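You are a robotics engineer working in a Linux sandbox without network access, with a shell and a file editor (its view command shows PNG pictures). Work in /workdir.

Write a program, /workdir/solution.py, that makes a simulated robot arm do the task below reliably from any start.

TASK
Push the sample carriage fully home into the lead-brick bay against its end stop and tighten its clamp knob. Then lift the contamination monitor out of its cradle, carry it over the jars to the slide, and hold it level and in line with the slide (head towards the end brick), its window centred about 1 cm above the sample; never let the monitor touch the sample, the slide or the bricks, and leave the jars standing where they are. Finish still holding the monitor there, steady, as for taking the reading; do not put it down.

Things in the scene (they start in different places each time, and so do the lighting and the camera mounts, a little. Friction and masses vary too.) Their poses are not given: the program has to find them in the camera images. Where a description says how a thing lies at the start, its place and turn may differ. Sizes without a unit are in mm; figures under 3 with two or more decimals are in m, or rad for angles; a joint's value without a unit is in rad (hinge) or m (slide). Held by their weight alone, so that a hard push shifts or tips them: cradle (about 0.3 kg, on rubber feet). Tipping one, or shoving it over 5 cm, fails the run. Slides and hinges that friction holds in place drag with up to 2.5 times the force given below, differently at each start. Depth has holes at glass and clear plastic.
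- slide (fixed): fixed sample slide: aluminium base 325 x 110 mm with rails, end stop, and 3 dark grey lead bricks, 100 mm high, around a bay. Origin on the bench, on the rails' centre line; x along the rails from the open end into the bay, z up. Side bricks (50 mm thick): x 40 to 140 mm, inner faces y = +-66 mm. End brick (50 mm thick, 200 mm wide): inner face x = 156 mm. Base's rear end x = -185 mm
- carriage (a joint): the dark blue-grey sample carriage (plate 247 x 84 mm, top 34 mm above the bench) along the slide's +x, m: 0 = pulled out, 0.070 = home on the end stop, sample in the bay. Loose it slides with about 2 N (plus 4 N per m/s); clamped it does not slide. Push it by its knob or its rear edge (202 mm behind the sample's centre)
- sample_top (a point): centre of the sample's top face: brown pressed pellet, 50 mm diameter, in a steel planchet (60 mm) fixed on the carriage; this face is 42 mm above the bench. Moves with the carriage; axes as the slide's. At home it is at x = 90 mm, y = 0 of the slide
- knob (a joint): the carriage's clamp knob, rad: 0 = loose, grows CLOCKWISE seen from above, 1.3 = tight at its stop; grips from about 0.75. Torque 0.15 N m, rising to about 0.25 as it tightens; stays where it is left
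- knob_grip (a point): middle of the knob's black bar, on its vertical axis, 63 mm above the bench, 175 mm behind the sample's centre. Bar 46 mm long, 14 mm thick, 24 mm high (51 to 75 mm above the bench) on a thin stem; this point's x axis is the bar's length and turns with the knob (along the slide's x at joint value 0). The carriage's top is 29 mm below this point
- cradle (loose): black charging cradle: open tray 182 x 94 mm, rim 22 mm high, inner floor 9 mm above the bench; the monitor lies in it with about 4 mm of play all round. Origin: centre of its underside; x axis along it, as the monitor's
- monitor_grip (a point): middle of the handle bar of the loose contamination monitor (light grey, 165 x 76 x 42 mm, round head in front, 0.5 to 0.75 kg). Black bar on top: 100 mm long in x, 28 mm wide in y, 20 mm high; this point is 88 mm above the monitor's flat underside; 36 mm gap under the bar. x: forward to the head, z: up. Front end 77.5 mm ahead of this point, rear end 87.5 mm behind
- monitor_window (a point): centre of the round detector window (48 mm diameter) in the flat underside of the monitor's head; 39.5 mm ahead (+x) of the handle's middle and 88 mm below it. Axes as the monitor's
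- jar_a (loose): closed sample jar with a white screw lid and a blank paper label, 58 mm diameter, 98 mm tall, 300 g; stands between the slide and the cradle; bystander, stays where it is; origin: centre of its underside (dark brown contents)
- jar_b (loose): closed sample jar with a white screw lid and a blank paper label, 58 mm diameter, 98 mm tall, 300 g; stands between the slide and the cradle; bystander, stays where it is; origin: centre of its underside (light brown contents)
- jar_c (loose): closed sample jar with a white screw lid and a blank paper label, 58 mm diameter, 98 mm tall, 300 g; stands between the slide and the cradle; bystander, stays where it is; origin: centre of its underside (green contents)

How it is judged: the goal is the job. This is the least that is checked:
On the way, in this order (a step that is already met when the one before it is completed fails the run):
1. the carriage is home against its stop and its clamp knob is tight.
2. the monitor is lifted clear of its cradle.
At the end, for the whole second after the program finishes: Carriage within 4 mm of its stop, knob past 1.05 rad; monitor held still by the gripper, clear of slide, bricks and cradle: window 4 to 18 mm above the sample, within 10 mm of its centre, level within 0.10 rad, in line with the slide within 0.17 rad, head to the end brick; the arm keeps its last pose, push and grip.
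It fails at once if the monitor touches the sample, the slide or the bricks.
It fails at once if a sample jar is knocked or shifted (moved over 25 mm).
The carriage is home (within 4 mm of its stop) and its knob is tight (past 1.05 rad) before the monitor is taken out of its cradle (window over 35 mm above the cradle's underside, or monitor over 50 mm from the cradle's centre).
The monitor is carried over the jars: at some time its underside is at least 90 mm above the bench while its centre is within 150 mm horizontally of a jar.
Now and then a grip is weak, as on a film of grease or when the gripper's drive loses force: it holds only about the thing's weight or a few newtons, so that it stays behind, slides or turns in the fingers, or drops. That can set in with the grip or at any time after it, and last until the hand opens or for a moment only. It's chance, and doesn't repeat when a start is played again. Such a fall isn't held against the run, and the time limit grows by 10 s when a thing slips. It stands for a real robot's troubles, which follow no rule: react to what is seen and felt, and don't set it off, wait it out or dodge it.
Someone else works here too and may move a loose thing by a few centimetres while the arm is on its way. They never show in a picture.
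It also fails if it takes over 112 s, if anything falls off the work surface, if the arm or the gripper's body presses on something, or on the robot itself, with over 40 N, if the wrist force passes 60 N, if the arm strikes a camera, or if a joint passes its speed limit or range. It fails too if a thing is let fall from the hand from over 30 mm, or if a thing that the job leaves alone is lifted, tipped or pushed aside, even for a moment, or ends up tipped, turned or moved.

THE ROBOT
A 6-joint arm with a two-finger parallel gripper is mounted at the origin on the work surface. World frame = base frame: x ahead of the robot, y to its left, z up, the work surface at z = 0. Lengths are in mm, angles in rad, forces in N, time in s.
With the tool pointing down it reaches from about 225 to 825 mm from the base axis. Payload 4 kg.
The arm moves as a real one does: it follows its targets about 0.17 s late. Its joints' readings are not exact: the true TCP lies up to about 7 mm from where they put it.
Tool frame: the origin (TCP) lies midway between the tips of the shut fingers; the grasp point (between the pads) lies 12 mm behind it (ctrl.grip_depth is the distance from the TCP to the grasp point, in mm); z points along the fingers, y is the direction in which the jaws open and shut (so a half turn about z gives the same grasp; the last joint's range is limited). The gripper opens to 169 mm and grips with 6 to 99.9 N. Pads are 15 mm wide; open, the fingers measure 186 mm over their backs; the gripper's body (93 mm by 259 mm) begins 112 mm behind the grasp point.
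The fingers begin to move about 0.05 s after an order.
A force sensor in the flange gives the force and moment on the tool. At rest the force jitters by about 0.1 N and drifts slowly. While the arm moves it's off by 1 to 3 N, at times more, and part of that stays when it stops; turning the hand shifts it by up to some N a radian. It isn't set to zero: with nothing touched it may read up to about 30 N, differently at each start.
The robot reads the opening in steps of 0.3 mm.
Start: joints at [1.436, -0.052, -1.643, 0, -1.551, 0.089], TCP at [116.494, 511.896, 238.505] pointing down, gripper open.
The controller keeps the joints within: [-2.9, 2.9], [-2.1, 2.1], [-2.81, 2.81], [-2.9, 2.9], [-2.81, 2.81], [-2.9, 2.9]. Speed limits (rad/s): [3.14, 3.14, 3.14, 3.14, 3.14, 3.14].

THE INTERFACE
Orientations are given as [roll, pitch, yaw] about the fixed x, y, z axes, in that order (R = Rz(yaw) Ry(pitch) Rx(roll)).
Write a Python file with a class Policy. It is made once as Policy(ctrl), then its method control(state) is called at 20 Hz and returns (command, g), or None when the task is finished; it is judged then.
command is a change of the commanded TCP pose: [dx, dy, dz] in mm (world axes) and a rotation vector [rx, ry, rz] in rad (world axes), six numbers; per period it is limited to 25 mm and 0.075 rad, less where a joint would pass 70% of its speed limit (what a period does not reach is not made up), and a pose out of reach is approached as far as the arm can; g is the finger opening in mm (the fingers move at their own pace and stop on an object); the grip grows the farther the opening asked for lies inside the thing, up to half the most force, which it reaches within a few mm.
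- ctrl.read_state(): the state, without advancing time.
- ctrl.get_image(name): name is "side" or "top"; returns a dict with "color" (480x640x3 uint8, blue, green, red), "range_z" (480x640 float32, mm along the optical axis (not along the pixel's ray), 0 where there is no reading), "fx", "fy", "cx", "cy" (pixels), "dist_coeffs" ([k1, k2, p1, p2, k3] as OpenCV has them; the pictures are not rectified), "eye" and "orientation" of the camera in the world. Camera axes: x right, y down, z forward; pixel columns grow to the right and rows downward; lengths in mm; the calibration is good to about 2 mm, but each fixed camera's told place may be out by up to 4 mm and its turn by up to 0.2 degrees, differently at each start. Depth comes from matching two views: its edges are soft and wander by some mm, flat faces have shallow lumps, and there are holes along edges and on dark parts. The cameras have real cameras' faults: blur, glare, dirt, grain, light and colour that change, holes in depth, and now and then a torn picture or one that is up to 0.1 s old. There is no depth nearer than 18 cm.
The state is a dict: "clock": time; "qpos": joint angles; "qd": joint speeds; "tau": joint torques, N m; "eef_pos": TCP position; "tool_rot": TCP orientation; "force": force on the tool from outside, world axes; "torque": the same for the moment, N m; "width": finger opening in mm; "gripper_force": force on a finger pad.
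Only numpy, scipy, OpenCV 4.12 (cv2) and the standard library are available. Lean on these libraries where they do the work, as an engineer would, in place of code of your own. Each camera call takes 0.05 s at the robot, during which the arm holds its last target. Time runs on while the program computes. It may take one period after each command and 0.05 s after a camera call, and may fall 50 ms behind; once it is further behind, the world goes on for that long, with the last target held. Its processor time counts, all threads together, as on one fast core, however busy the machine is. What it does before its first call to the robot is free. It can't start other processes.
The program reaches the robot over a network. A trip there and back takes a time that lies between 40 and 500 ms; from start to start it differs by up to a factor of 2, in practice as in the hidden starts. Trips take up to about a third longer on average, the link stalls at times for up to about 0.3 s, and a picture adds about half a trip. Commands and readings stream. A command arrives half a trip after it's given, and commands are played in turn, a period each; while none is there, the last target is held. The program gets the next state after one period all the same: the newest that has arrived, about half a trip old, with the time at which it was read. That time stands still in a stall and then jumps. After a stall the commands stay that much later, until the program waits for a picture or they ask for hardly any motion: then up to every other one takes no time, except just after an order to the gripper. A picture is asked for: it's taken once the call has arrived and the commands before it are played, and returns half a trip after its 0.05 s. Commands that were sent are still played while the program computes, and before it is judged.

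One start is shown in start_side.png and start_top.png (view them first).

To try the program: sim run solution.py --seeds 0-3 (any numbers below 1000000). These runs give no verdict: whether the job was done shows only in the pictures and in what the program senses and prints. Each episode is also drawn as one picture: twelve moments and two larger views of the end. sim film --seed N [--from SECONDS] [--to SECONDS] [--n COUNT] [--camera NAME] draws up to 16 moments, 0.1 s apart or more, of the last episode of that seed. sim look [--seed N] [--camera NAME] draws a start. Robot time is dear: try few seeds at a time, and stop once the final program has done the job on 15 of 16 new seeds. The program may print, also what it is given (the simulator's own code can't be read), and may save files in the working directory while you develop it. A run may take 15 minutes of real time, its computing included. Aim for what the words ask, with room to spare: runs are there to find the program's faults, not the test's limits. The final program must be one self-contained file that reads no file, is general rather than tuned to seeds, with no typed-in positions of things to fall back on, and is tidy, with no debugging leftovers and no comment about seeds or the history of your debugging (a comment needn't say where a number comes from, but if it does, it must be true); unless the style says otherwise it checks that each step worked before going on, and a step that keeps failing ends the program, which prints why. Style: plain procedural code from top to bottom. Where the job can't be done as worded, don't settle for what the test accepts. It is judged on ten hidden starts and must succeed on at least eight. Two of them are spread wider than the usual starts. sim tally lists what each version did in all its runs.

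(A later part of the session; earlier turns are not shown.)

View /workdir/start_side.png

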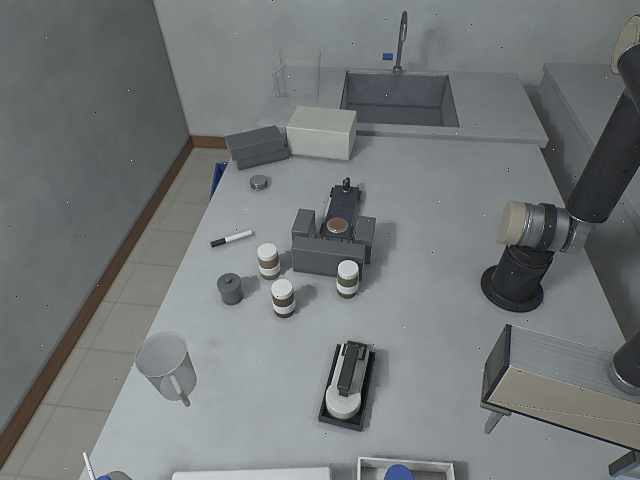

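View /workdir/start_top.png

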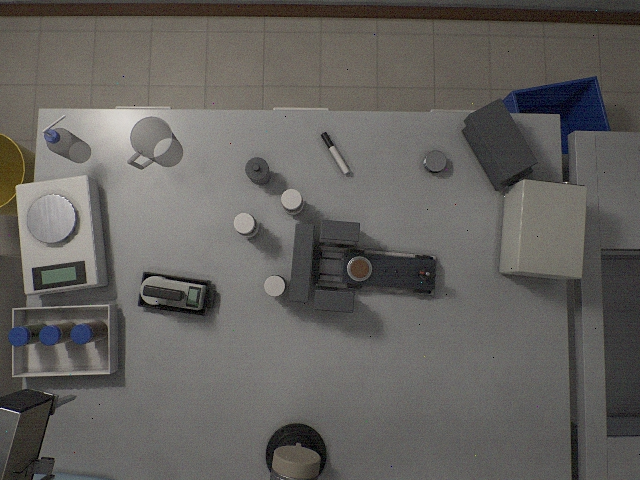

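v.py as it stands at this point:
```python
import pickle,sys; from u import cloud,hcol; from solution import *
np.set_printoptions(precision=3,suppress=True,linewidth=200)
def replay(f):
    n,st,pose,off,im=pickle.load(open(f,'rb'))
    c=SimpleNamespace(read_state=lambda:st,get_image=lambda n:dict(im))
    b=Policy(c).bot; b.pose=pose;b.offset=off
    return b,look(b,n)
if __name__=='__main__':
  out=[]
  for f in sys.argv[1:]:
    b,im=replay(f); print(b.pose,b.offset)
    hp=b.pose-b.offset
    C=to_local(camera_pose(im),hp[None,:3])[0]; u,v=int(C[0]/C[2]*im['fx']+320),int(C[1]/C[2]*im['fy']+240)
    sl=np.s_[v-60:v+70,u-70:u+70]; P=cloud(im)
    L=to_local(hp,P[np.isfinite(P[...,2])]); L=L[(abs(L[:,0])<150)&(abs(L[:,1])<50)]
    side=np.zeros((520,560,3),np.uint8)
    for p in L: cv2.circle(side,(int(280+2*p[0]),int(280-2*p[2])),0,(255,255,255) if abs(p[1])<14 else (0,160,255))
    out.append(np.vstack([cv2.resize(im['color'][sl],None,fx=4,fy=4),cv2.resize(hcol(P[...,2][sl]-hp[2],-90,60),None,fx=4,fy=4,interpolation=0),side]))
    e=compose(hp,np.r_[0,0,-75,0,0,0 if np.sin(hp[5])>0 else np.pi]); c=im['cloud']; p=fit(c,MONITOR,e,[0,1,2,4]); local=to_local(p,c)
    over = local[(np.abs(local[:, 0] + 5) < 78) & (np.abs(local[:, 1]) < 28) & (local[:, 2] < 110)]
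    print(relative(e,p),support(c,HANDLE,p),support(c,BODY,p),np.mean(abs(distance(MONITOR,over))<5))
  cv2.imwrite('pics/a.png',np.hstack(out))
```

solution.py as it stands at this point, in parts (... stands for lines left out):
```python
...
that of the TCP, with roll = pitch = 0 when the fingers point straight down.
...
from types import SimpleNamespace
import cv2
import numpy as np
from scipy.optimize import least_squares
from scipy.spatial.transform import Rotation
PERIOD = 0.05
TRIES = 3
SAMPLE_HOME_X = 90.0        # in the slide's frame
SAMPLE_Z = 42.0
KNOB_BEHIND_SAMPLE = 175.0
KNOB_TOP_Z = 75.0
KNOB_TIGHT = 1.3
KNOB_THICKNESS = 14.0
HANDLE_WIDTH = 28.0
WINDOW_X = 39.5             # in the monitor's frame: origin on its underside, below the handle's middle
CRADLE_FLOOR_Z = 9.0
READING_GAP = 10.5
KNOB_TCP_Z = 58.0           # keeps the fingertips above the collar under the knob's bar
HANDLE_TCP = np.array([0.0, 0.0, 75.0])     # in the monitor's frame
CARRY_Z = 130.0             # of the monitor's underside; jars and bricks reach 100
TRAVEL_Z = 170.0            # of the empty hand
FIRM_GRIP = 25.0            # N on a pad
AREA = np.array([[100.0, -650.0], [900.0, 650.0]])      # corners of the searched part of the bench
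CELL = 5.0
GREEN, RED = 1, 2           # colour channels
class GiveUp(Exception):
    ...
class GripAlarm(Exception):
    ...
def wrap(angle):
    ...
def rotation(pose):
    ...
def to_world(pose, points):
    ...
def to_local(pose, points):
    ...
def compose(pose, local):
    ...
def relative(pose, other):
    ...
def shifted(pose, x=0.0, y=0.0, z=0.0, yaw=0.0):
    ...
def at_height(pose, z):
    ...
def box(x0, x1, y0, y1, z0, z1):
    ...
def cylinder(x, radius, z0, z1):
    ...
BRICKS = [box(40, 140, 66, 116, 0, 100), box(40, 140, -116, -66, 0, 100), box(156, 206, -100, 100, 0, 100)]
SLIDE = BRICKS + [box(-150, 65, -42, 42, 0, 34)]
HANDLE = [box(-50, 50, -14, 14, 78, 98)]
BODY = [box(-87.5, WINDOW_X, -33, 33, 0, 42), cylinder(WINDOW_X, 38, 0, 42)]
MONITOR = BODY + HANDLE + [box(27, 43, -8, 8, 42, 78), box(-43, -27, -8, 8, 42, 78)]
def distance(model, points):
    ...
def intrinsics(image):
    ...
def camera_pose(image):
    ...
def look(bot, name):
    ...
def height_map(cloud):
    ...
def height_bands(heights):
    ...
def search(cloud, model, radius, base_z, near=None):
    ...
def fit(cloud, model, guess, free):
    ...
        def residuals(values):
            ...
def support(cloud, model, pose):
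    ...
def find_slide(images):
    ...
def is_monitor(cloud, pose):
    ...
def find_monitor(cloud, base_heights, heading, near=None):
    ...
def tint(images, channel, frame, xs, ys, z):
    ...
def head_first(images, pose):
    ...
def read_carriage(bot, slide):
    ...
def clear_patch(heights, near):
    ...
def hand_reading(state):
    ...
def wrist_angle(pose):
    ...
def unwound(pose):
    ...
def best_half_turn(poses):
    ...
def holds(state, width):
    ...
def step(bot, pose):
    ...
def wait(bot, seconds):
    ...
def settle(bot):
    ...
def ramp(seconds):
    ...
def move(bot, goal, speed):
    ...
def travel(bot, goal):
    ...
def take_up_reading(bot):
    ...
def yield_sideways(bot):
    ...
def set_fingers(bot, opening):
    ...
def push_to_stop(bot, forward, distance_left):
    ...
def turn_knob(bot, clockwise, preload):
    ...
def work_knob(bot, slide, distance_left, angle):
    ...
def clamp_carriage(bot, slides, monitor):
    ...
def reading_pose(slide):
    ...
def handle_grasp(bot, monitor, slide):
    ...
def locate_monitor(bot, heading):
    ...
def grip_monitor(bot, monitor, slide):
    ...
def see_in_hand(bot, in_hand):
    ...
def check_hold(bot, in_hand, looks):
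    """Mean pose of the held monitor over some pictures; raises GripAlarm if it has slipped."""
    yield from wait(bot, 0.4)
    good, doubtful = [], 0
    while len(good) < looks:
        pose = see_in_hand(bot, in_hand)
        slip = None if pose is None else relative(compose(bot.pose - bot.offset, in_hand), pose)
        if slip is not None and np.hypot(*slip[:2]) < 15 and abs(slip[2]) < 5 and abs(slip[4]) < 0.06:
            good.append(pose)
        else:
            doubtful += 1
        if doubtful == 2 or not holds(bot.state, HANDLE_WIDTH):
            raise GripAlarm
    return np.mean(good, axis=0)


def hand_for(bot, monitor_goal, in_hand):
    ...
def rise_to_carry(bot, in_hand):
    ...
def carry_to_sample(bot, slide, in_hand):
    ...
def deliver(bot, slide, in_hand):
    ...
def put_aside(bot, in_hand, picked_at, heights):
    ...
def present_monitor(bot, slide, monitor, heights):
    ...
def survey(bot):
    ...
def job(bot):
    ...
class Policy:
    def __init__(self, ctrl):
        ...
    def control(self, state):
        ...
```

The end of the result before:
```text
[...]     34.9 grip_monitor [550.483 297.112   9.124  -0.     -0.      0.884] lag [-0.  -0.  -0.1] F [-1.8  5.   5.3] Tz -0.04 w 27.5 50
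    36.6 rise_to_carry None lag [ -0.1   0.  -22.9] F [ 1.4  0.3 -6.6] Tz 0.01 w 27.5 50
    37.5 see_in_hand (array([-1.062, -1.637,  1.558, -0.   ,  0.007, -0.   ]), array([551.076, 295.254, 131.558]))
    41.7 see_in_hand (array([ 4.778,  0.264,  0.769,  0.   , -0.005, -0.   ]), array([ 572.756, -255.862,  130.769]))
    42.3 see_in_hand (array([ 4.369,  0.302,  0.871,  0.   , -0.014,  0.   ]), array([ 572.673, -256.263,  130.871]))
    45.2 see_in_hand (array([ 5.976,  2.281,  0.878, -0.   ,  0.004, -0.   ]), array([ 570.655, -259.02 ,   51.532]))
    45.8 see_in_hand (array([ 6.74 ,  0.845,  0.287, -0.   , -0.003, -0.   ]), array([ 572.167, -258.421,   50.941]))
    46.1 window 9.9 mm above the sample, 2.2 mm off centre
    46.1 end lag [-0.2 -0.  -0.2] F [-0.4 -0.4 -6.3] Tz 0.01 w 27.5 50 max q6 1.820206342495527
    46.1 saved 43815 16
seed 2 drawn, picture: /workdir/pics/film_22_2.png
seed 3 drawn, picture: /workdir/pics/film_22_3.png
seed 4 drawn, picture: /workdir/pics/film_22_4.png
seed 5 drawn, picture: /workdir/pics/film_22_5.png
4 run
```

```bash
cd /workdir; cat > ov.py <<'E'
import glob,sys; from v import *
out=[]
for tag in sys.argv[1:]:
    b,im0=replay(f'data/i_{tag}_05.pkl'); c=im0['cloud']; sl=fit(c,BRICKS,search(c,SLIDE,240,0.),[0,1,2,5])
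    b,im=replay(sorted(glob.glob(f'data/i_{tag}_*'))[-1]); g=reading_pose(sl)
    def px(W):
        C=to_local(camera_pose(im),W); return np.c_[C[:,0]/C[:,2]*im['fx']+im['cx'],C[:,1]/C[:,2]*im['fy']+im['cy']]
    u,v=px(to_world(g,np.array([[40,0,42.]])))[0].astype(int); S=5; r=65
    col=cv2.copyMakeBorder(im['color'],r,r,r,r,0)[v:v+2*r,u:u+2*r]; col=(col/np.percentile(col,99)*255).clip(0,255).astype(np.uint8)
    I=cv2.resize(col,None,fx=S,fy=S,interpolation=cv2.INTER_CUBIC)
    def draw(pose,pts,c): cv2.polylines(I,[((px(to_world(pose,np.array(pts,float)))-[u-r,v-r]+.5)*S).astype(np.int32)],True,c,1)
    t=np.linspace(-2.1,2.1,30); draw(g,[[39.5+38*np.cos(a),38*np.sin(a),42] for a in t]+[[-87.5,33,42],[-87.5,-33,42]],(0,0,255))
    for ce,h in BRICKS: draw(sl,[ce+h*k for k in ([1,1,1],[1,-1,1],[-1,-1,1],[-1,1,1])],(0,255,0))
    for ce,h in HANDLE: draw(g,[ce+h*k for k in ([1,1,1],[1,-1,1],[-1,-1,1],[-1,1,1])],(0,255,255))
    out.append(I)
while len(out)%2: out.append(out[0]*0)
cv2.imwrite('pics/a.png',np.vstack([np.hstack(out[i:i+2]) for i in range(0,len(out),2)]))
E
python3 ov.py 43891 45217 42988 43815
```

View /workdir/pics/a.png

View /workdir/pics/film_22_4.png

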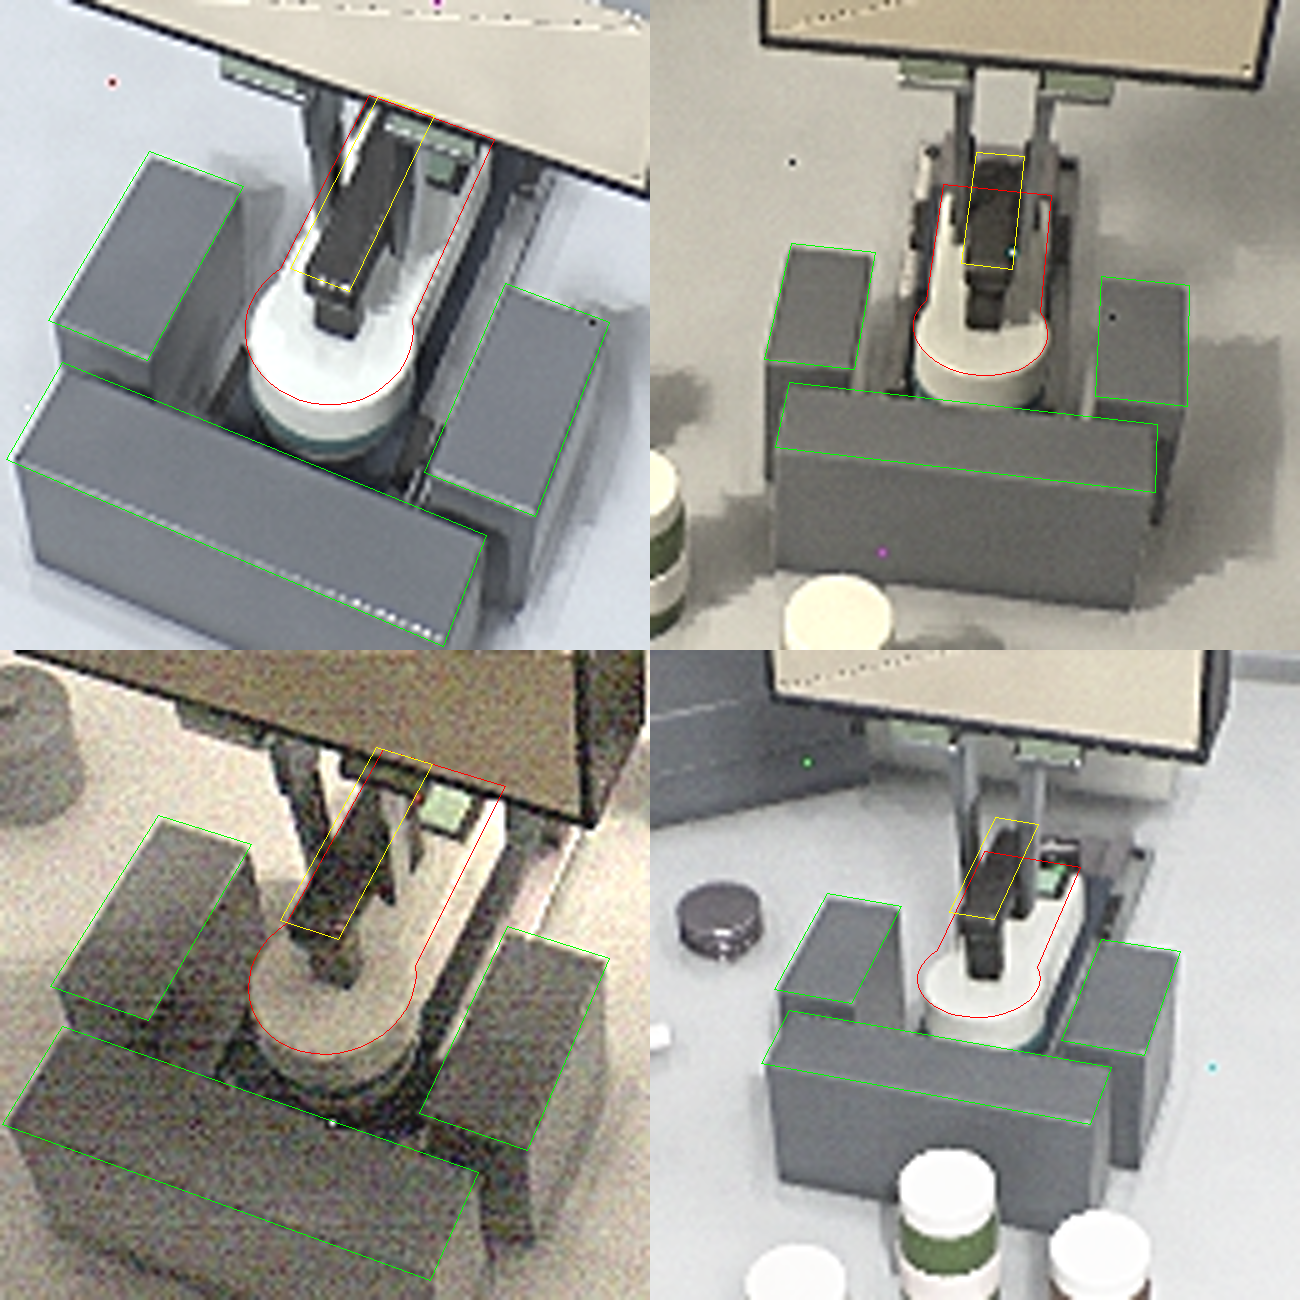

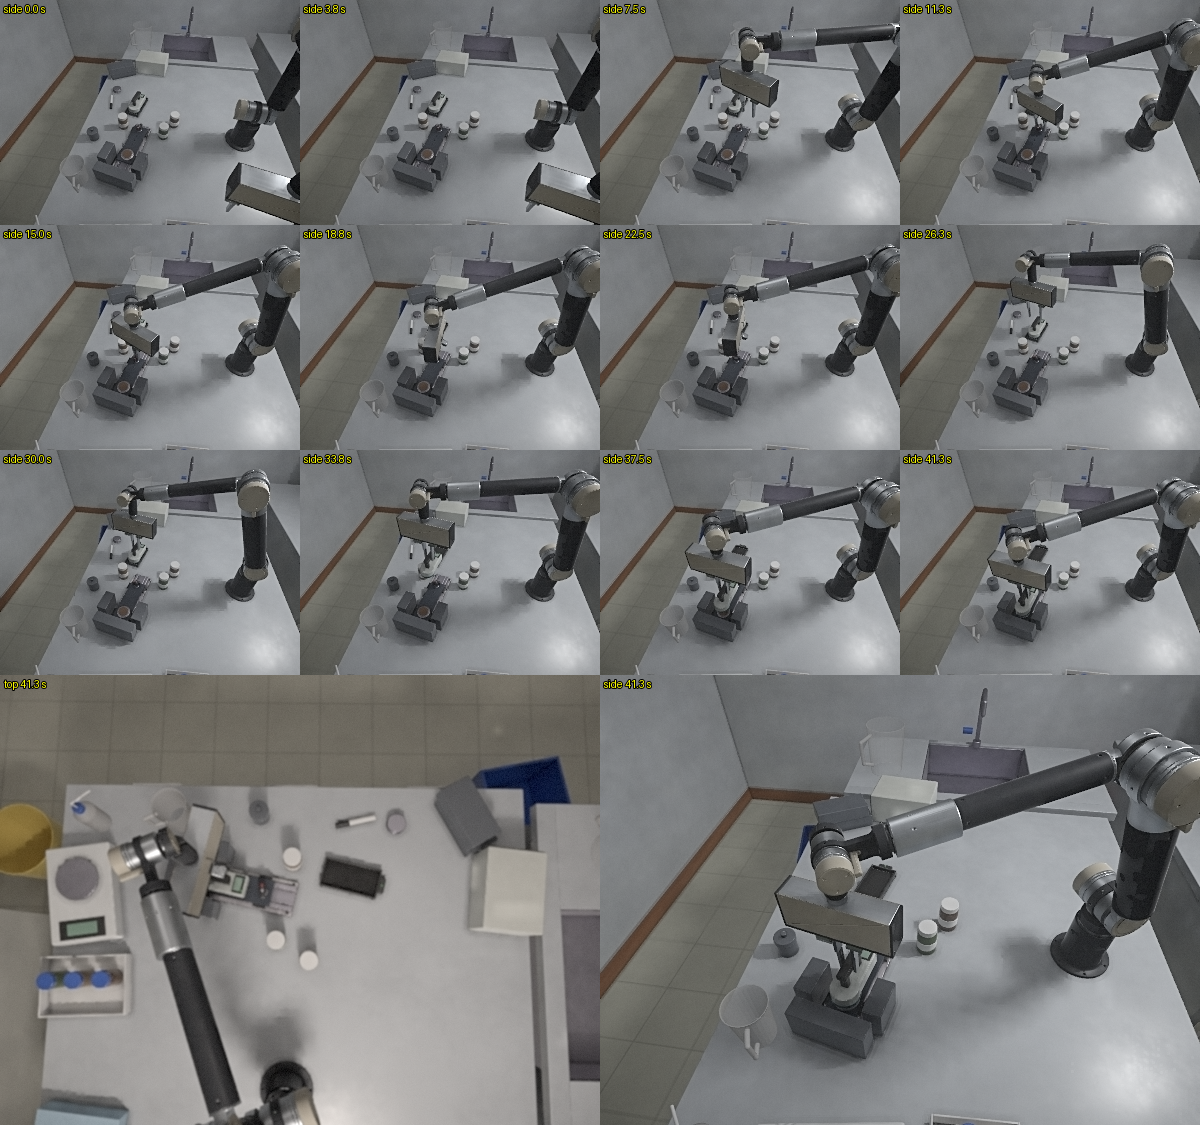

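```bash
cd /workdir; python3 - <<'E'
s=open('solution.py').read()
s=s.replace('''    yield from wait(bot, 0.4)
    good''','''    yield from wait(bot, 0.7)
    good''').replace('np.hypot(*slip[:2]) < 15','np.hypot(*slip[:2]) < 18')
open('solution.py','w').write(s)
E
cat solution.py dev_tail.py > dev.py; rm data/[ri]_*; sim run dev.py --seeds 6-13 > log.txt; grep -v -e turn_knob -e set_fingers -e rise_to -e drawn -e printed log.txt
```

```text
seed 6: ran (46.91 s, 1.67 s of it while the program computed)
  peaks (forces smoothed over 0.04 s; joint_speed as a share of its limit): {'wrist_N': 12.55, 'joint_speed': 0.51}
    3.4 find_monitor [ 509.694 -200.667    9.166    0.      -0.       1.402]
    5.7 read_carriage [41.    0.29]
    5.7 carriage 41 mm from home, knob at 0.29 rad
    17.0 push_to_stop True lag [-0.5 -7.8 -0.1] F [  2.7 -12.1   4.9] Tz 0.12 w 14.2 48
    28.8 read_carriage [0.  1.3]
    28.8 carriage home, knob tight
    28.8 clamp_carriage (array([4.242, 0.258]), array([-0.486, -2.188]))
    30.1 find_monitor [ 509.159 -199.623    9.236    0.      -0.       1.373]
    33.1 grip_monitor [ 509.159 -199.623    9.236    0.      -0.       1.373] lag [ 0.  0. -0.] F [-1.   0.5  1.1] Tz -0.0 w 27.7 50
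    36.2 see_in_hand (array([ 0.236, -0.349,  0.741,  0.   ,  0.016,  0.   ]), array([ 509.547, -199.46 ,  130.741]))
    40.2 see_in_hand (array([-3.037, -1.506,  0.238,  0.   ,  0.02 ,  0.   ]), array([641.747, 231.609, 130.238]))
    40.8 see_in_hand (array([-3.57 , -1.42 ,  0.733, -0.   ,  0.029, -0.   ]), array([641.627, 231.082, 130.733]))
    44.2 see_in_hand (array([-3.321, -1.025, -0.152, -0.   ,  0.016, -0.   ]), array([639.999, 234.756,  52.638]))
    44.9 see_in_hand (array([-2.405, -1.414, -0.091,  0.   ,  0.006,  0.   ]), array([640.445, 235.646,  52.7  ]))
    45.2 window 10.4 mm above the sample, 0.5 mm off centre
    45.2 end lag [-0.  -0.  -0.1] F [-0.8  0.3 -5.3] Tz 0.06 w 27.7 50 max q6 1.6946030862925956
    45.2 saved 46620 16
seed 7: ran (45.71 s, 1.73 s of it while the program computed)
  peaks (forces smoothed over 0.04 s; joint_speed as a share of its limit): {'wrist_N': 12.43, 'joint_speed': 0.34}
    2.0 find_monitor [431.078 309.134   9.054   0.      0.      2.022]
    3.9 read_carriage [55.    0.17]
    3.9 carriage 55 mm from home, knob at 0.17 rad
    17.0 push_to_stop True lag [-0.8 -7.  -0.2] F [ 5.8 -9.5  0.7] Tz 0.17 w 13.9 49
    28.5 read_carriage [-1.    1.29]
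    28.5 carriage home, knob tight
    28.5 clamp_carriage (array([ 2.677, -2.331]), array([-2.516, -3.621]))
    29.5 find_monitor [431.444 308.94    9.023   0.     -0.      2.027]
    32.8 grip_monitor [431.444 308.94    9.023   0.     -0.      2.027] lag [-0.   0.   0.1] F [1.6 4.1 2.8] Tz 0.06 w 27.5 50
    35.5 see_in_hand (array([0.888, 1.884, 0.462, 0.   , 0.009, 0.   ]), array([429.361, 308.908, 130.462]))
    40.0 see_in_hand (array([ 3.269, -1.977, -0.052,  0.   ,  0.02 ,  0.   ]), array([ 607.293, -236.013,  129.948]))
    40.4 see_in_hand (array([ 4.617, -1.487, -0.562,  0.   ,  0.032,  0.   ]), array([ 606.994, -234.61 ,  129.438]))
    43.4 see_in_hand (array([ 3.719, -0.161,  0.088, -0.   ,  0.013, -0.   ]), array([ 603.298, -238.969,   53.632]))
    43.9 see_in_hand (array([ 2.121, -1.234, -0.557,  0.   ,  0.009, -0.   ]), array([ 604.14 , -240.7  ,   52.987]))
    44.2 window 11.2 mm above the sample, 1.4 mm off centre
    44.2 end lag [-0.   0.  -0.1] F [-0.6  0.3 -4.7] Tz 0.02 w 27.5 50 max q6 1.8377844776677088
    44.2 saved 42653 16
seed 8: ran (45.45 s, 1.59 s of it while the program computed)
  peaks (forces smoothed over 0.04 s; joint_speed as a share of its limit): {'wrist_N': 14.45, 'joint_speed': 0.41}
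    3.1 find_monitor [ 546.295 -335.446   10.78     0.       0.       1.315]
    5.3 read_carriage [65.    0.18]
    5.3 carriage 65 mm from home, knob at 0.18 rad
    16.5 push_to_stop True lag [ 1.1 -7.9 -0.2] F [  6.7 -13.    5. ] Tz 0.02 w 13.9 50
    26.6 read_carriage [1.   1.23]
    26.6 carriage home, knob tight
    26.6 clamp_carriage (array([5.985, 6.937]), array([2.344, 3.819]))
    27.9 find_monitor [ 545.882 -336.107   10.806    0.       0.       1.298]
    30.9 grip_monitor [ 545.882 -336.107   10.806    0.       0.       1.298] lag [-0.1  0.  -0.1] F [ 3.2 -1.9  1.3] Tz -0.01 w 27.7 50
    33.8 see_in_hand (array([-0.647, -1.313, -0.893,  0.   ,  0.01 ,  0.   ]), array([ 546.972, -337.083,  129.107]))
    39.1 see_in_hand (array([-4.539, -1.632, -1.055,  0.   ,  0.016,  0.   ]), array([499.674, 340.529, 128.945]))
    39.7 see_in_hand (array([-4.561, -2.422, -0.536, -0.   ,  0.008, -0.   ]), array([500.459, 340.619, 129.464]))
    42.9 see_in_hand (array([-5.164, -1.946, -0.708,  0.   ,  0.012,  0.   ]), array([497.419, 344.173,  53.058]))
    43.5 see_in_hand (array([-4.829, -1.799, -1.169,  0.   , -0.001, -0.   ]), array([497.226, 344.484,  52.597]))
    43.8 window 10.6 mm above the sample, 0.5 mm off centre
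    43.8 end lag [-0.1 -0.  -0.2] F [ 2.5 -1.3 -4.8] Tz 0.05 w 27.7 50 max q6 1.7893652982326334
    43.8 saved 46019 16
seed 9: ran (43.02 s, 1.59 s of it while the program computed)
  peaks (forces smoothed over 0.04 s; joint_speed as a share of its limit): {'wrist_N': 24.04, 'joint_speed': 0.32}
    2.4 find_monitor [572.686 218.542   9.065  -0.      0.      1.627]
    4.3 read_carriage [42.    0.27]
    4.3 carriage 42 mm from home, knob at 0.27 rad
    17.0 push_to_stop True lag [ 0.9 -5.9 -0.2] F [10.7 -7.7 -2.1] Tz 0.15 w 13.9 49
    26.6 read_carriage [-3.   1.3]
    26.6 carriage home, knob tight
    26.6 clamp_carriage (array([ 1.355, -9.823]), array([ 2.476, -9.987]))
    27.7 find_monitor [572.533 219.329   8.977  -0.      0.      1.61 ]
    30.7 grip_monitor [572.533 219.329   8.977  -0.      0.      1.61 ] lag [-0.  -0.   0.2] F [4.3 3.1 3.6] Tz -0.05 w 27.7 50
    33.6 see_in_hand (array([-0.632,  1.2  , -1.175, -0.   ,  0.004, -0.   ]), array([571.359, 218.65 , 128.825]))
    37.0 see_in_hand (array([ 3.637, -0.157, -0.135, -0.   ,  0.014, -0.   ]), array([ 604.267, -150.16 ,  129.865]))
    37.5 see_in_hand (array([ 5.368, -0.827, -0.247, -0.   , -0.025,  0.   ]), array([ 604.692, -148.353,  129.753]))
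    40.6 see_in_hand (array([ 5.341,  0.626,  0.463,  0.   ,  0.02 , -0.   ]), array([ 603.388, -153.107,   51.743]))
    41.1 see_in_hand (array([ 4.681, -0.722, -0.197,  0.   ,  0.009,  0.   ]), array([ 604.814, -153.576,   51.084]))
    41.5 window 10.0 mm above the sample, 0.7 mm off centre
    41.5 end lag [-0.1 -0.  -0.1] F [-0.6  0.6 -5.4] Tz -0.05 w 27.7 50 max q6 1.9051271061389219
    41.5 saved 43729 16
seed 10: ran (43.37 s, 1.48 s of it while the program computed)
  peaks (forces smoothed over 0.04 s; joint_speed as a share of its limit): {'wrist_N': 15.69, 'joint_speed': 0.26}
    2.6 find_monitor [ 506.809 -263.537    9.049    0.       0.       1.838]
    4.4 read_carriage [49.    0.27]
    4.4 carriage 49 mm from home, knob at 0.27 rad
    15.7 push_to_stop True lag [-1.9 -8.8 -0.2] F [  0.4 -13.2   6.3] Tz 0.09 w 13.9 49
    26.1 read_carriage [1.  1.3]
    26.1 carriage home, knob tight
    26.1 clamp_carriage (array([ 7.412, -3.214]), array([ 3.562, -4.14 ]))
    27.2 find_monitor [ 506.886 -262.773    8.763   -0.       0.       1.837]
    30.2 grip_monitor [ 506.886 -262.773    8.763   -0.       0.       1.837] lag [-0. -0.  0.] F [ 1.  -0.9  5.4] Tz -0.82 w 27.5 50
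    33.2 see_in_hand (array([-1.501, -2.245,  0.963,  0.   ,  0.024,  0.   ]), array([ 509.447, -263.631,  130.963]))
    37.2 see_in_hand (array([-7.834, -0.844,  1.602, -0.   ,  0.028, -0.   ]), array([594.962, 214.116, 131.602]))
    37.8 see_in_hand (array([-7.596, -1.404,  2.126, -0.   ,  0.038, -0.   ]), array([595.555, 214.25 , 132.126]))
    40.9 see_in_hand (array([-8.966, -0.118,  1.982,  0.   ,  0.041,  0.   ]), array([594.33 , 220.946,  53.961]))
    41.4 see_in_hand (array([-7.759, -0.154,  1.05 ,  0.   ,  0.024,  0.   ]), array([594.582, 222.127,  53.029]))
    41.8 window 10.2 mm above the sample, 1.2 mm off centre
    41.8 end lag [-0.1  0.  -0.1] F [ 5.  -1.6 -6.1] Tz -0.95 w 27.5 50 max q6 2.1847835837920693
    41.8 saved 46485 16
seed 11: ran (48.75 s, 2.07 s of it while the program computed)
  peaks (forces smoothed over 0.04 s; joint_speed as a share of its limit): {'wrist_N': 17.62, 'joint_speed': 0.45}
    2.4 find_monitor [ 548.412 -290.581    8.332   -0.       0.       0.803]
    4.2 read_carriage [62.    0.13]
    4.2 carriage 62 mm from home, knob at 0.13 rad
    15.6 push_to_stop True lag [-2.2 -7.3 -0.1] F [-4.1 -8.9 10.9] Tz 0.2 w 13.9 49
    24.7 read_carriage [1.   1.23]
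    24.7 carriage home, knob tight
    24.7 clamp_carriage (array([2.712, 2.427]), array([-8.137,  1.108]))
    25.8 find_monitor [ 547.272 -290.952    7.602   -0.       0.       0.818]
    28.4 grip_monitor None lag [ 0.2 -0.3 -0.1] F [-0.6 -0.1 -0.2] Tz -0.03 w 27.7 14
    31.2 find_monitor [ 548.542 -291.194    8.262   -0.       0.       0.792]
    32.8 find_monitor [ 548.185 -290.964    9.239   -0.       0.       0.813]
    35.8 grip_monitor [ 548.185 -290.964    9.239   -0.       0.       0.813] lag [-0.  -0.  -0.1] F [-1.7  0.8  1. ] Tz 0.02 w 27.5 50
    38.7 see_in_hand (array([ 1.058, -0.233,  0.684,  0.   ,  0.018,  0.   ]), array([ 549.081, -290.356,  130.684]))
    42.8 see_in_hand (array([-4.342, -2.198, -3.413, -0.   ,  0.021, -0.   ]), array([552.275, 211.031, 126.587]))
    43.3 see_in_hand (array([-4.576, -1.404, -3.712,  0.   ,  0.009,  0.   ]), array([551.448, 210.994, 126.288]))
    46.3 see_in_hand (array([-4.018, -1.038, -3.002, -0.   , -0.004,  0.   ]), array([550.552, 216.39 ,  53.694]))
    46.8 see_in_hand (array([-4.379, -0.81 , -3.006,  0.   ,  0.003,  0.   ]), array([550.244, 216.094,  53.69 ]))
    47.2 window 11.7 mm above the sample, 0.9 mm off centre
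    47.2 end lag [-0.1  0.  -0.1] F [-0.  -0.6 -5.2] Tz 0.01 w 27.7 50 max q6 1.2262169033700985
    47.2 saved 43625 19
seed 12: ran (43.74 s, 1.62 s of it while the program computed)
  peaks (forces smoothed over 0.04 s; joint_speed as a share of its limit): {'wrist_N': 16.29, 'joint_speed': 0.37}
    2.1 find_monitor [528.77  354.504   9.487   0.      0.      1.242]
    3.9 read_carriage [61.  0.]
    3.9 carriage 61 mm from home, knob at 0.00 rad
    16.7 push_to_stop True lag [-0.4 -6.4 -0.1] F [ 5.7 -9.1 -1. ] Tz -0.03 w 14.2 47
    27.1 read_carriage [-1.    1.17]
    27.1 carriage home, knob tight
    27.1 clamp_carriage (array([ 0.374, -3.53 ]), array([-3.212, -0.719]))
    28.2 find_monitor [529.149 354.767   9.317  -0.      0.      1.234]
    31.2 grip_monitor [529.149 354.767   9.317  -0.      0.      1.234] lag [-0.   0.  -0.1] F [-0.7  0.4  0.5] Tz 0.02 w 27.7 50
    34.0 see_in_hand (array([ 0.628,  0.723, -0.344, -0.   , -0.009,  0.   ]), array([528.675, 355.598, 129.656]))
    38.0 see_in_hand (array([ 3.119, -0.832,  0.423,  0.   ,  0.001,  0.   ]), array([ 538.513, -136.104,  130.423]))
    38.5 see_in_hand (array([ 3.279, -0.089,  0.578,  0.   ,  0.01 ,  0.   ]), array([ 537.803, -135.833,  130.578]))
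    41.5 see_in_hand (array([5.186, 0.132, 0.319, 0.   , 0.015, 0.   ]), array([ 536.932, -137.006,   52.866]))
    41.9 see_in_hand (array([ 4.131,  0.087,  0.88 , -0.   ,  0.019, -0.   ]), array([ 536.816, -138.056,   53.427]))
    42.2 window 10.1 mm above the sample, 1.6 mm off centre
    42.2 end lag [-0.1 -0.  -0.1] F [-0.9  0.6 -5.9] Tz -0.01 w 27.7 50 max q6 1.92527218029382
    42.2 saved 44884 16
seed 13: ran (47.47 s, 1.62 s of it while the program computed)
  peaks (forces smoothed over 0.04 s; joint_speed as a share of its limit): {'wrist_N': 20.18, 'joint_speed': 0.36}
    3.2 find_monitor [574.424 357.839  10.402   0.      0.      1.296]
    5.4 read_carriage [57.    0.17]
    5.4 carriage 57 mm from home, knob at 0.17 rad
    18.1 push_to_stop True lag [-0.8 -8.2 -0. ] F [  6.8 -18.3  -5.9] Tz -0.0 w 13.9 50
    29.7 read_carriage [0.  1.3]
    29.7 carriage home, knob tight
    29.7 clamp_carriage (array([ 4.782, -1.128]), array([3.218, 1.363]))
    31.0 find_monitor [574.686 357.201   9.945   0.     -0.      1.3  ]
    34.0 grip_monitor [574.686 357.201   9.945   0.     -0.      1.3  ] lag [-0.  -0.  -0.1] F [0.4 0.6 1.3] Tz 0.0 w 27.7 50
    37.0 see_in_hand (array([ 0.878, -0.588, -0.446,  0.   ,  0.003,  0.   ]), array([575.486, 357.89 , 129.554]))
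    41.0 see_in_hand (array([3.27 , 0.934, 0.221, 0.   , 0.01 , 0.   ]), array([504.741, -96.59 , 130.221]))
    41.6 see_in_hand (array([ 3.068,  0.432,  0.943, -0.   ,  0.005, -0.   ]), array([505.215, -96.85 , 130.943]))
    44.9 see_in_hand (array([5.114, 1.24 , 0.466, 0.   , 0.017, 0.   ]), array([504.958, -97.95 ,  52.617]))
    45.5 see_in_hand (array([ 5.24 ,  1.657,  0.348, -0.   ,  0.008, -0.   ]), array([504.56 , -97.775,  52.499]))
    45.8 window 10.1 mm above the sample, 2.1 mm off centre
    45.8 end lag [-0.1  0.1 -0.1] F [ 0.4 -0.7 -7.2] Tz 0.08 w 27.7 50 max q6 1.7405499556881139
    45.8 saved 46251 16
8 run
```

```bash
cd /workdir; awk '/^seed 1[012]:/{p=1;print} /^seed 13/{p=0} p&&/turn_knob|set_fing/' log.txt; cat > w.py <<'E'
from v import *
L=pickle.load(open('data/r_43625.pkl','rb'))
for p,g,s in L[::6]:
    if s['clock']>26.5: print(round(s['clock'],1),g,s['eef_pos'].round(1),s['force'].round(1),s['torque'].round(2),round(s['width'],1),round(s['gripper_force'],1))
L=pickle.load(open('data/r_46485.pkl','rb'))
print([(round(s['clock'],1),round(float(s['torque'][2]),2)) for p,g,s in L[::12]])
out=[]
for tag in (44884,43625,46019,46485):
    b,im0=replay(f'data/i_{tag}_05.pkl'); b,im=replay(f'data/i_{tag}_08.pkl'); c=im['cloud']; sl=fit(c,BRICKS,search(c,SLIDE,240,0.),[0,1,2,5])
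    g=np.arange(-45,45,.25); X,Y=np.meshgrid(g-85,-g); W=to_world(sl,np.c_[X.ravel(),Y.ravel(),np.full(X.size,75)])
    uv=cv2.projectPoints(to_local(camera_pose(im),W),np.zeros(3),np.zeros(3),intrinsics(im),im['dist_coeffs'])[0].reshape(360,360,2).astype(np.float32)
    c=cv2.remap(im['color'],uv,None,cv2.INTER_CUBIC); c=(c/np.percentile(c,99)*255).clip(0,255).astype(np.uint8); cv2.line(c,(180,180),(int(180+150*np.cos(1.3)),int(180+150*np.sin(1.3))),(0,255,0)); out.append(c)
cv2.imwrite('pics/a.png',np.hstack(out))
E
python3 w.py
```

View /workdir/pics/a.png

```text
seed 10: ran (43.37 s, 1.48 s of it while the program computed)
    11.8 set_fingers None lag [ 4.9 -2.7 -0. ] F [11.5 -1.4 -5.8] Tz -0.01 w 13.9 49
    18.9 turn_knob None lag [-0.8 -2.6  0.3] F [ 1.7 -0.8  6.4] Tz 0.08 w 14.2 51
    20.0 turn_knob None lag [-0.7 -3.1  0.3] F [ 1.9 -3.3  6.2] Tz 0.75 w 14.4 55
    21.2 turn_knob None lag [-0.2 -0.9  0.3] F [ 2.5 -1.3  6.6] Tz -0.54 w 13.9 49
    22.3 set_fingers None lag [-0.5  1.3 -0.4] F [ 2.3  1.8 -0. ] Tz -0.62 w 54.0 0
    29.8 set_fingers None lag [-2.1 -0.2  0. ] F [ 1.3 -1.   5.3] Tz -0.82 w 27.5 50
seed 11: ran (48.75 s, 2.07 s of it while the program computed)
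    11.4 set_fingers None lag [ 5.4 -2.8  0.1] F [13.  -2.8 -7.2] Tz 0.1 w 13.9 49
    19.1 turn_knob None lag [-1.  -2.4  0.4] F [-4.4  0.3  9.4] Tz 0.85 w 14.2 51
    20.3 turn_knob None lag [-0.3 -0.7  0.4] F [-2.1 -0.9  8. ] Tz 0.22 w 13.9 49
    21.4 set_fingers None lag [ 0.   0.6 -0.3] F [-2.4  2.2  0.6] Tz 0.03 w 54.0 0
    28.4 set_fingers None lag [ 0.2 -0.3 -0.1] F [-0.6 -0.1 -0.2] Tz -0.03 w 27.7 14
    29.6 set_fingers None lag [-0.6  0.1 -0.1] F [-1.8 -0.   1.1] Tz 0.04 w 69.9 0
    35.4 set_fingers None lag [-0.2  0.1 -0.1] F [-2.   0.9  1.1] Tz 0.04 w 27.5 50
seed 12: ran (43.74 s, 1.62 s of it while the program computed)
    12.5 set_fingers None lag [ 1.8 -0.2 -0. ] F [ 4.1 -2.7 -1.6] Tz -0.11 w 14.2 48
    20.5 turn_knob None lag [-0.2 -4.3  0.3] F [ 5.2 -3.3  1.2] Tz 1.61 w 13.9 51
    21.7 turn_knob None lag [-0.  -1.3  0.3] F [ 3.8 -1.2  4.2] Tz 0.92 w 13.9 50
    22.8 set_fingers None lag [-2.1  1.4 -0.8] F [ 0.2  1.9 -0.1] Tz 0.43 w 54.0 0
    30.8 set_fingers None lag [ 0.1 -0.1 -0. ] F [-0.5  0.9  0.4] Tz 0.03 w 27.7 50
26.6 70.0 [ 551.  -288.4  125. ] [-8.5  4.6 -4.6] [-0.1  -0.01  0.1 ] 69.9 0.0
26.9 70.0 [ 550.1 -288.5   98. ] [-8.4  4.8 -4.9] [-0.09 -0.    0.1 ] 69.9 0.0
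27.2 42.0 [ 549.8 -288.6   83.4] [-8.   4.5 -4.6] [-0.09  0.    0.1 ] 69.9 0.0
27.5 10.0 [ 550.  -288.6   82.7] [-7.8  4.8 -4.3] [-0.09 -0.    0.1 ] 54.3 0.0
27.8 10.0 [ 550.2 -288.8   82.6] [-6.3  2.9 -7.2] [-0.15 -0.06  0.1 ] 27.7 49.8
28.1 10.0 [ 550.2 -288.8   82.5] [-7.8  4.5 -5.2] [-0.18 -0.13  0.02] 27.7 14.4
28.4 10.0 [ 550.2 -288.8   82.5] [-8.   4.4 -5.1] [-0.16 -0.16  0.03] 27.7 14.3
28.6 70.0 [ 550.2 -288.8   82.5] [-7.1  4.3 -5.5] [-0.26 -0.37  0.03] 27.7 14.3
28.9 70.0 [ 549.4 -288.5   82.5] [-8.3  4.6 -5. ] [-0.1  -0.    0.12] 63.6 0.0
29.3 70.0 [ 549.4 -288.5   82.5] [-7.7  4.1 -4.4] [-0.1  -0.02  0.1 ] 69.9 0.0
29.6 70.0 [ 549.4 -288.5   82.5] [-8.5  4.4 -4.3] [-0.07 -0.01  0.11] 69.9 0.0
29.9 70.0 [ 549.4 -288.5   82.5] [-8.3  4.3 -4.3] [-0.09 -0.02  0.1 ] 69.9 0.0
30.1 70.0 [ 547.3 -287.6   90.5] [-8.9  4.5 -6.6] [-0.11 -0.02  0.1 ] 69.9 0.0
31.7 70.0 [ 549.9 -288.5  169.9] [-8.   5.  -5.5] [-0.09 -0.01  0.11] 69.9 0.0
32.0 70.0 [ 549.9 -288.5  169.9] [-8.   4.8 -5.3] [-0.11 -0.01  0.1 ] 69.9 0.0
32.3 70.0 [ 551.6 -289.   147.1] [-7.9  3.8 -6.2] [-0.11 -0.    0.1 ] 69.9 0.0
33.2 70.0 [ 551.2 -288.8  133.2] [-8.   5.1 -4.3] [-0.09  0.    0.11] 69.9 0.0
33.5 70.0 [ 551.3 -288.8  128.2] [-8.3  5.9 -4.7] [-0.1 -0.   0.1] 69.9 0.0
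33.8 70.0 [ 550.9 -288.6  103.9] [-8.5  4.4 -5.3] [-0.08 -0.01  0.11] 69.9 0.0
34.1 42.0 [ 550.7 -288.4   85.9] [-8.3  4.1 -5.2] [-0.08 -0.02  0.11] 69.9 0.0
34.4 10.0 [ 550.9 -288.5   84.4] [-8.2  5.1 -4.6] [-0.08 -0.01  0.11] 64.4 0.0
34.7 10.0 [ 550.9 -288.5   84.2] [-8.7  5.4 -5. ] [-0.09  0.    0.11] 36.7 0.0
35.0 10.0 [ 550.7 -288.4   84.2] [-9.1  5.2 -4.7] [-0.14 -0.01  0.1 ] 27.5 49.9
35.3 10.0 [ 550.7 -288.4   84.2] [-8.4  5.4 -4. ] [-0.13 -0.01  0.09] 27.5 49.9
35.6 10.0 [ 550.7 -288.4   84.2] [-8.5  5.4 -4.4] [-0.15 -0.01  0.1 ] 27.5 49.9
35.9 10.0 [ 550.7 -288.4   84.2] [-8.6  5.4 -4.2] [-0.13 -0.03  0.09] 27.5 49.9
36.2 10.0 [ 550.7 -288.4   84.2] [-8.7  5.1 -2.8] [-0.13 -0.03  0.09] 27.5 49.9
36.5 10.0 [ 548.  -287.1   85.1] [ -9.    4.6 -12. ] [-0.18 -0.05  0.09] 27.7 49.9
36.8 10.0 [ 549.9 -288.5  111.4] [ -7.5   3.6 -11.1] [-0.1  -0.05  0.1 ] 27.5 49.9
37.1 10.0 [ 550.7 -288.5  144. ] [ -7.8   4.1 -11.5] [-0.1  -0.02  0.1 ] 27.5 49.9
37.4 10.0 [ 550.8 -288.3  174.7] [ -7.1   4.9 -10.6] [-0.11 -0.02  0.1 ] 27.5 49.9
37.7 10.0 [ 550.8 -288.3  197.5] [ -8.4   5.4 -11.2] [-0.1  -0.02  0.11] 27.5 49.9
38.0 10.0 [ 550.7 -288.2  204.4] [ -8.7   4.1 -10.7] [-0.1  -0.03  0.11] 27.5 49.9
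38.8 10.0 [ 550.7 -288.2  204.9] [ -8.5   4.4 -10.9] [-0.1  -0.04  0.1 ] 27.5 49.9
39.1 10.0 [ 550.8 -288.5  205.3] [ -7.4   3.8 -10.2] [-0.16 -0.2   0.11] 27.7 50.0
39.4 10.0 [ 550.8 -279.2  206.6] [ -7.9   4.  -10.8] [-0.18 -0.03  0.11] 27.7 50.0
39.7 10.0 [ 551.1 -246.3  205.4] [-8.8  5.  -9.7] [-0.08  0.01  0.11] 27.7 50.0
40.0 10.0 [ 551.1 -207.5  205. ] [-7.7  4.5 -9.4] [-0.19 -0.04  0.1 ] 27.7 50.0
40.3 10.0 [ 551.9 -141.1  205.2] [-6.5  3.9 -9.9] [-0.12 -0.06  0.1 ] 27.7 50.0
40.6 10.0 [552.5 -63.9 205.3] [ -6.4   4.4 -10.4] [-0.09 -0.03  0.1 ] 27.7 50.0
40.9 10.0 [552.8  16.5 205.3] [-7.3  3.1 -8.4] [-0.05 -0.11  0.09] 27.7 50.0
41.2 10.0 [551.2  92.4 204.5] [ -6.7   4.4 -10.8] [-0.03 -0.04  0.07] 27.7 50.0
41.5 10.0 [551.8 154.5 204.6] [ -7.3   5.1 -10.9] [-0.   -0.03  0.09] 27.7 50.0
41.8 10.0 [553.3 196.9 204.9] [ -7.3   3.7 -10.8] [ 0.03 -0.06  0.08] 27.7 50.0
42.1 10.0 [553.7 216.  204.8] [ -7.2   5.2 -10.7] [ 0.01 -0.06  0.07] 27.7 50.0
42.4 10.0 [553.7 218.  204.9] [ -6.5   3.4 -10.1] [-0.07 -0.05  0.06] 27.7 50.0
43.7 10.0 [553.7 218.3 204.9] [ -6.7   3.3 -10.2] [-0.05 -0.06  0.07] 27.7 50.0
44.0 10.0 [553.9 219.4 204.9] [ -6.9   3.4 -10.4] [-0.07 -0.06  0.07] 27.7 50.0
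44.3 10.0 [552.4 224.3 204.5] [ -8.    5.2 -10. ] [0.11 0.1  0.08] 27.7 50.0
44.6 10.0 [553.1 224.4 193.2] [-7.7  3.9 -9. ] [-0.07 -0.04  0.07] 27.7 50.0
44.9 10.0 [552.8 223.7 171.9] [ -7.1   3.3 -10.1] [-0.05 -0.06  0.06] 27.7 50.0
45.2 10.0 [552.9 223.2 148.3] [ -6.8   4.1 -10.4] [-0.06 -0.05  0.07] 27.7 50.0
45.5 10.0 [552.9 223.2 134.3] [ -6.6   3.9 -10.7] [-0.06 -0.06  0.06] 27.7 50.0
45.8 10.0 [553.  223.2 131.8] [ -7.5   3.8 -10.4] [-0.07 -0.05  0.08] 27.7 50.0
47.0 10.0 [553.  223.1 131.6] [ -7.1   3.7 -10.6] [-0.07 -0.05  0.09] 27.7 50.0
[(0.0, 0.41), (5.0, 0.38), (5.7, 0.38), (6.2, 0.36), (6.8, 0.34), (7.4, 0.3), (8.1, 0.32), (8.6, 0.31), (9.2, 0.3), (9.8, 0.33), (10.4, 0.33), (11.1, 0.31), (11.7, 0.39), (12.2, 0.42), (12.8, 0.44), (13.4, 0.47), (14.1, 0.47), (14.6, 0.48), (15.2, 0.51), (15.8, 0.51), (16.4, 0.48), (17.1, 0.32), (17.6, 0.32), (18.2, 0.33), (18.9, 0.48), (19.4, 0.81), (20.0, 1.16), (20.6, 0.62), (21.2, -0.13), (21.8, -0.21), (22.4, -0.22), (23.0, -0.22), (23.6, -0.23), (24.2, -0.38), (24.9, -0.59), (26.3, -0.62), (27.5, -0.61), (28.1, -0.6), (28.7, -0.61), (29.3, -0.4), (29.9, -0.41), (30.5, -0.42), (31.1, -0.62), (31.7, -0.61), (32.3, -0.59), (33.5, -0.59), (34.1, -0.58), (34.7, -0.6), (35.3, -0.56), (35.9, -0.52), (36.5, -0.5), (38.2, -0.52), (38.8, -0.53), (39.4, -0.56), (40.0, -0.52), (41.6, -0.54)]
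```

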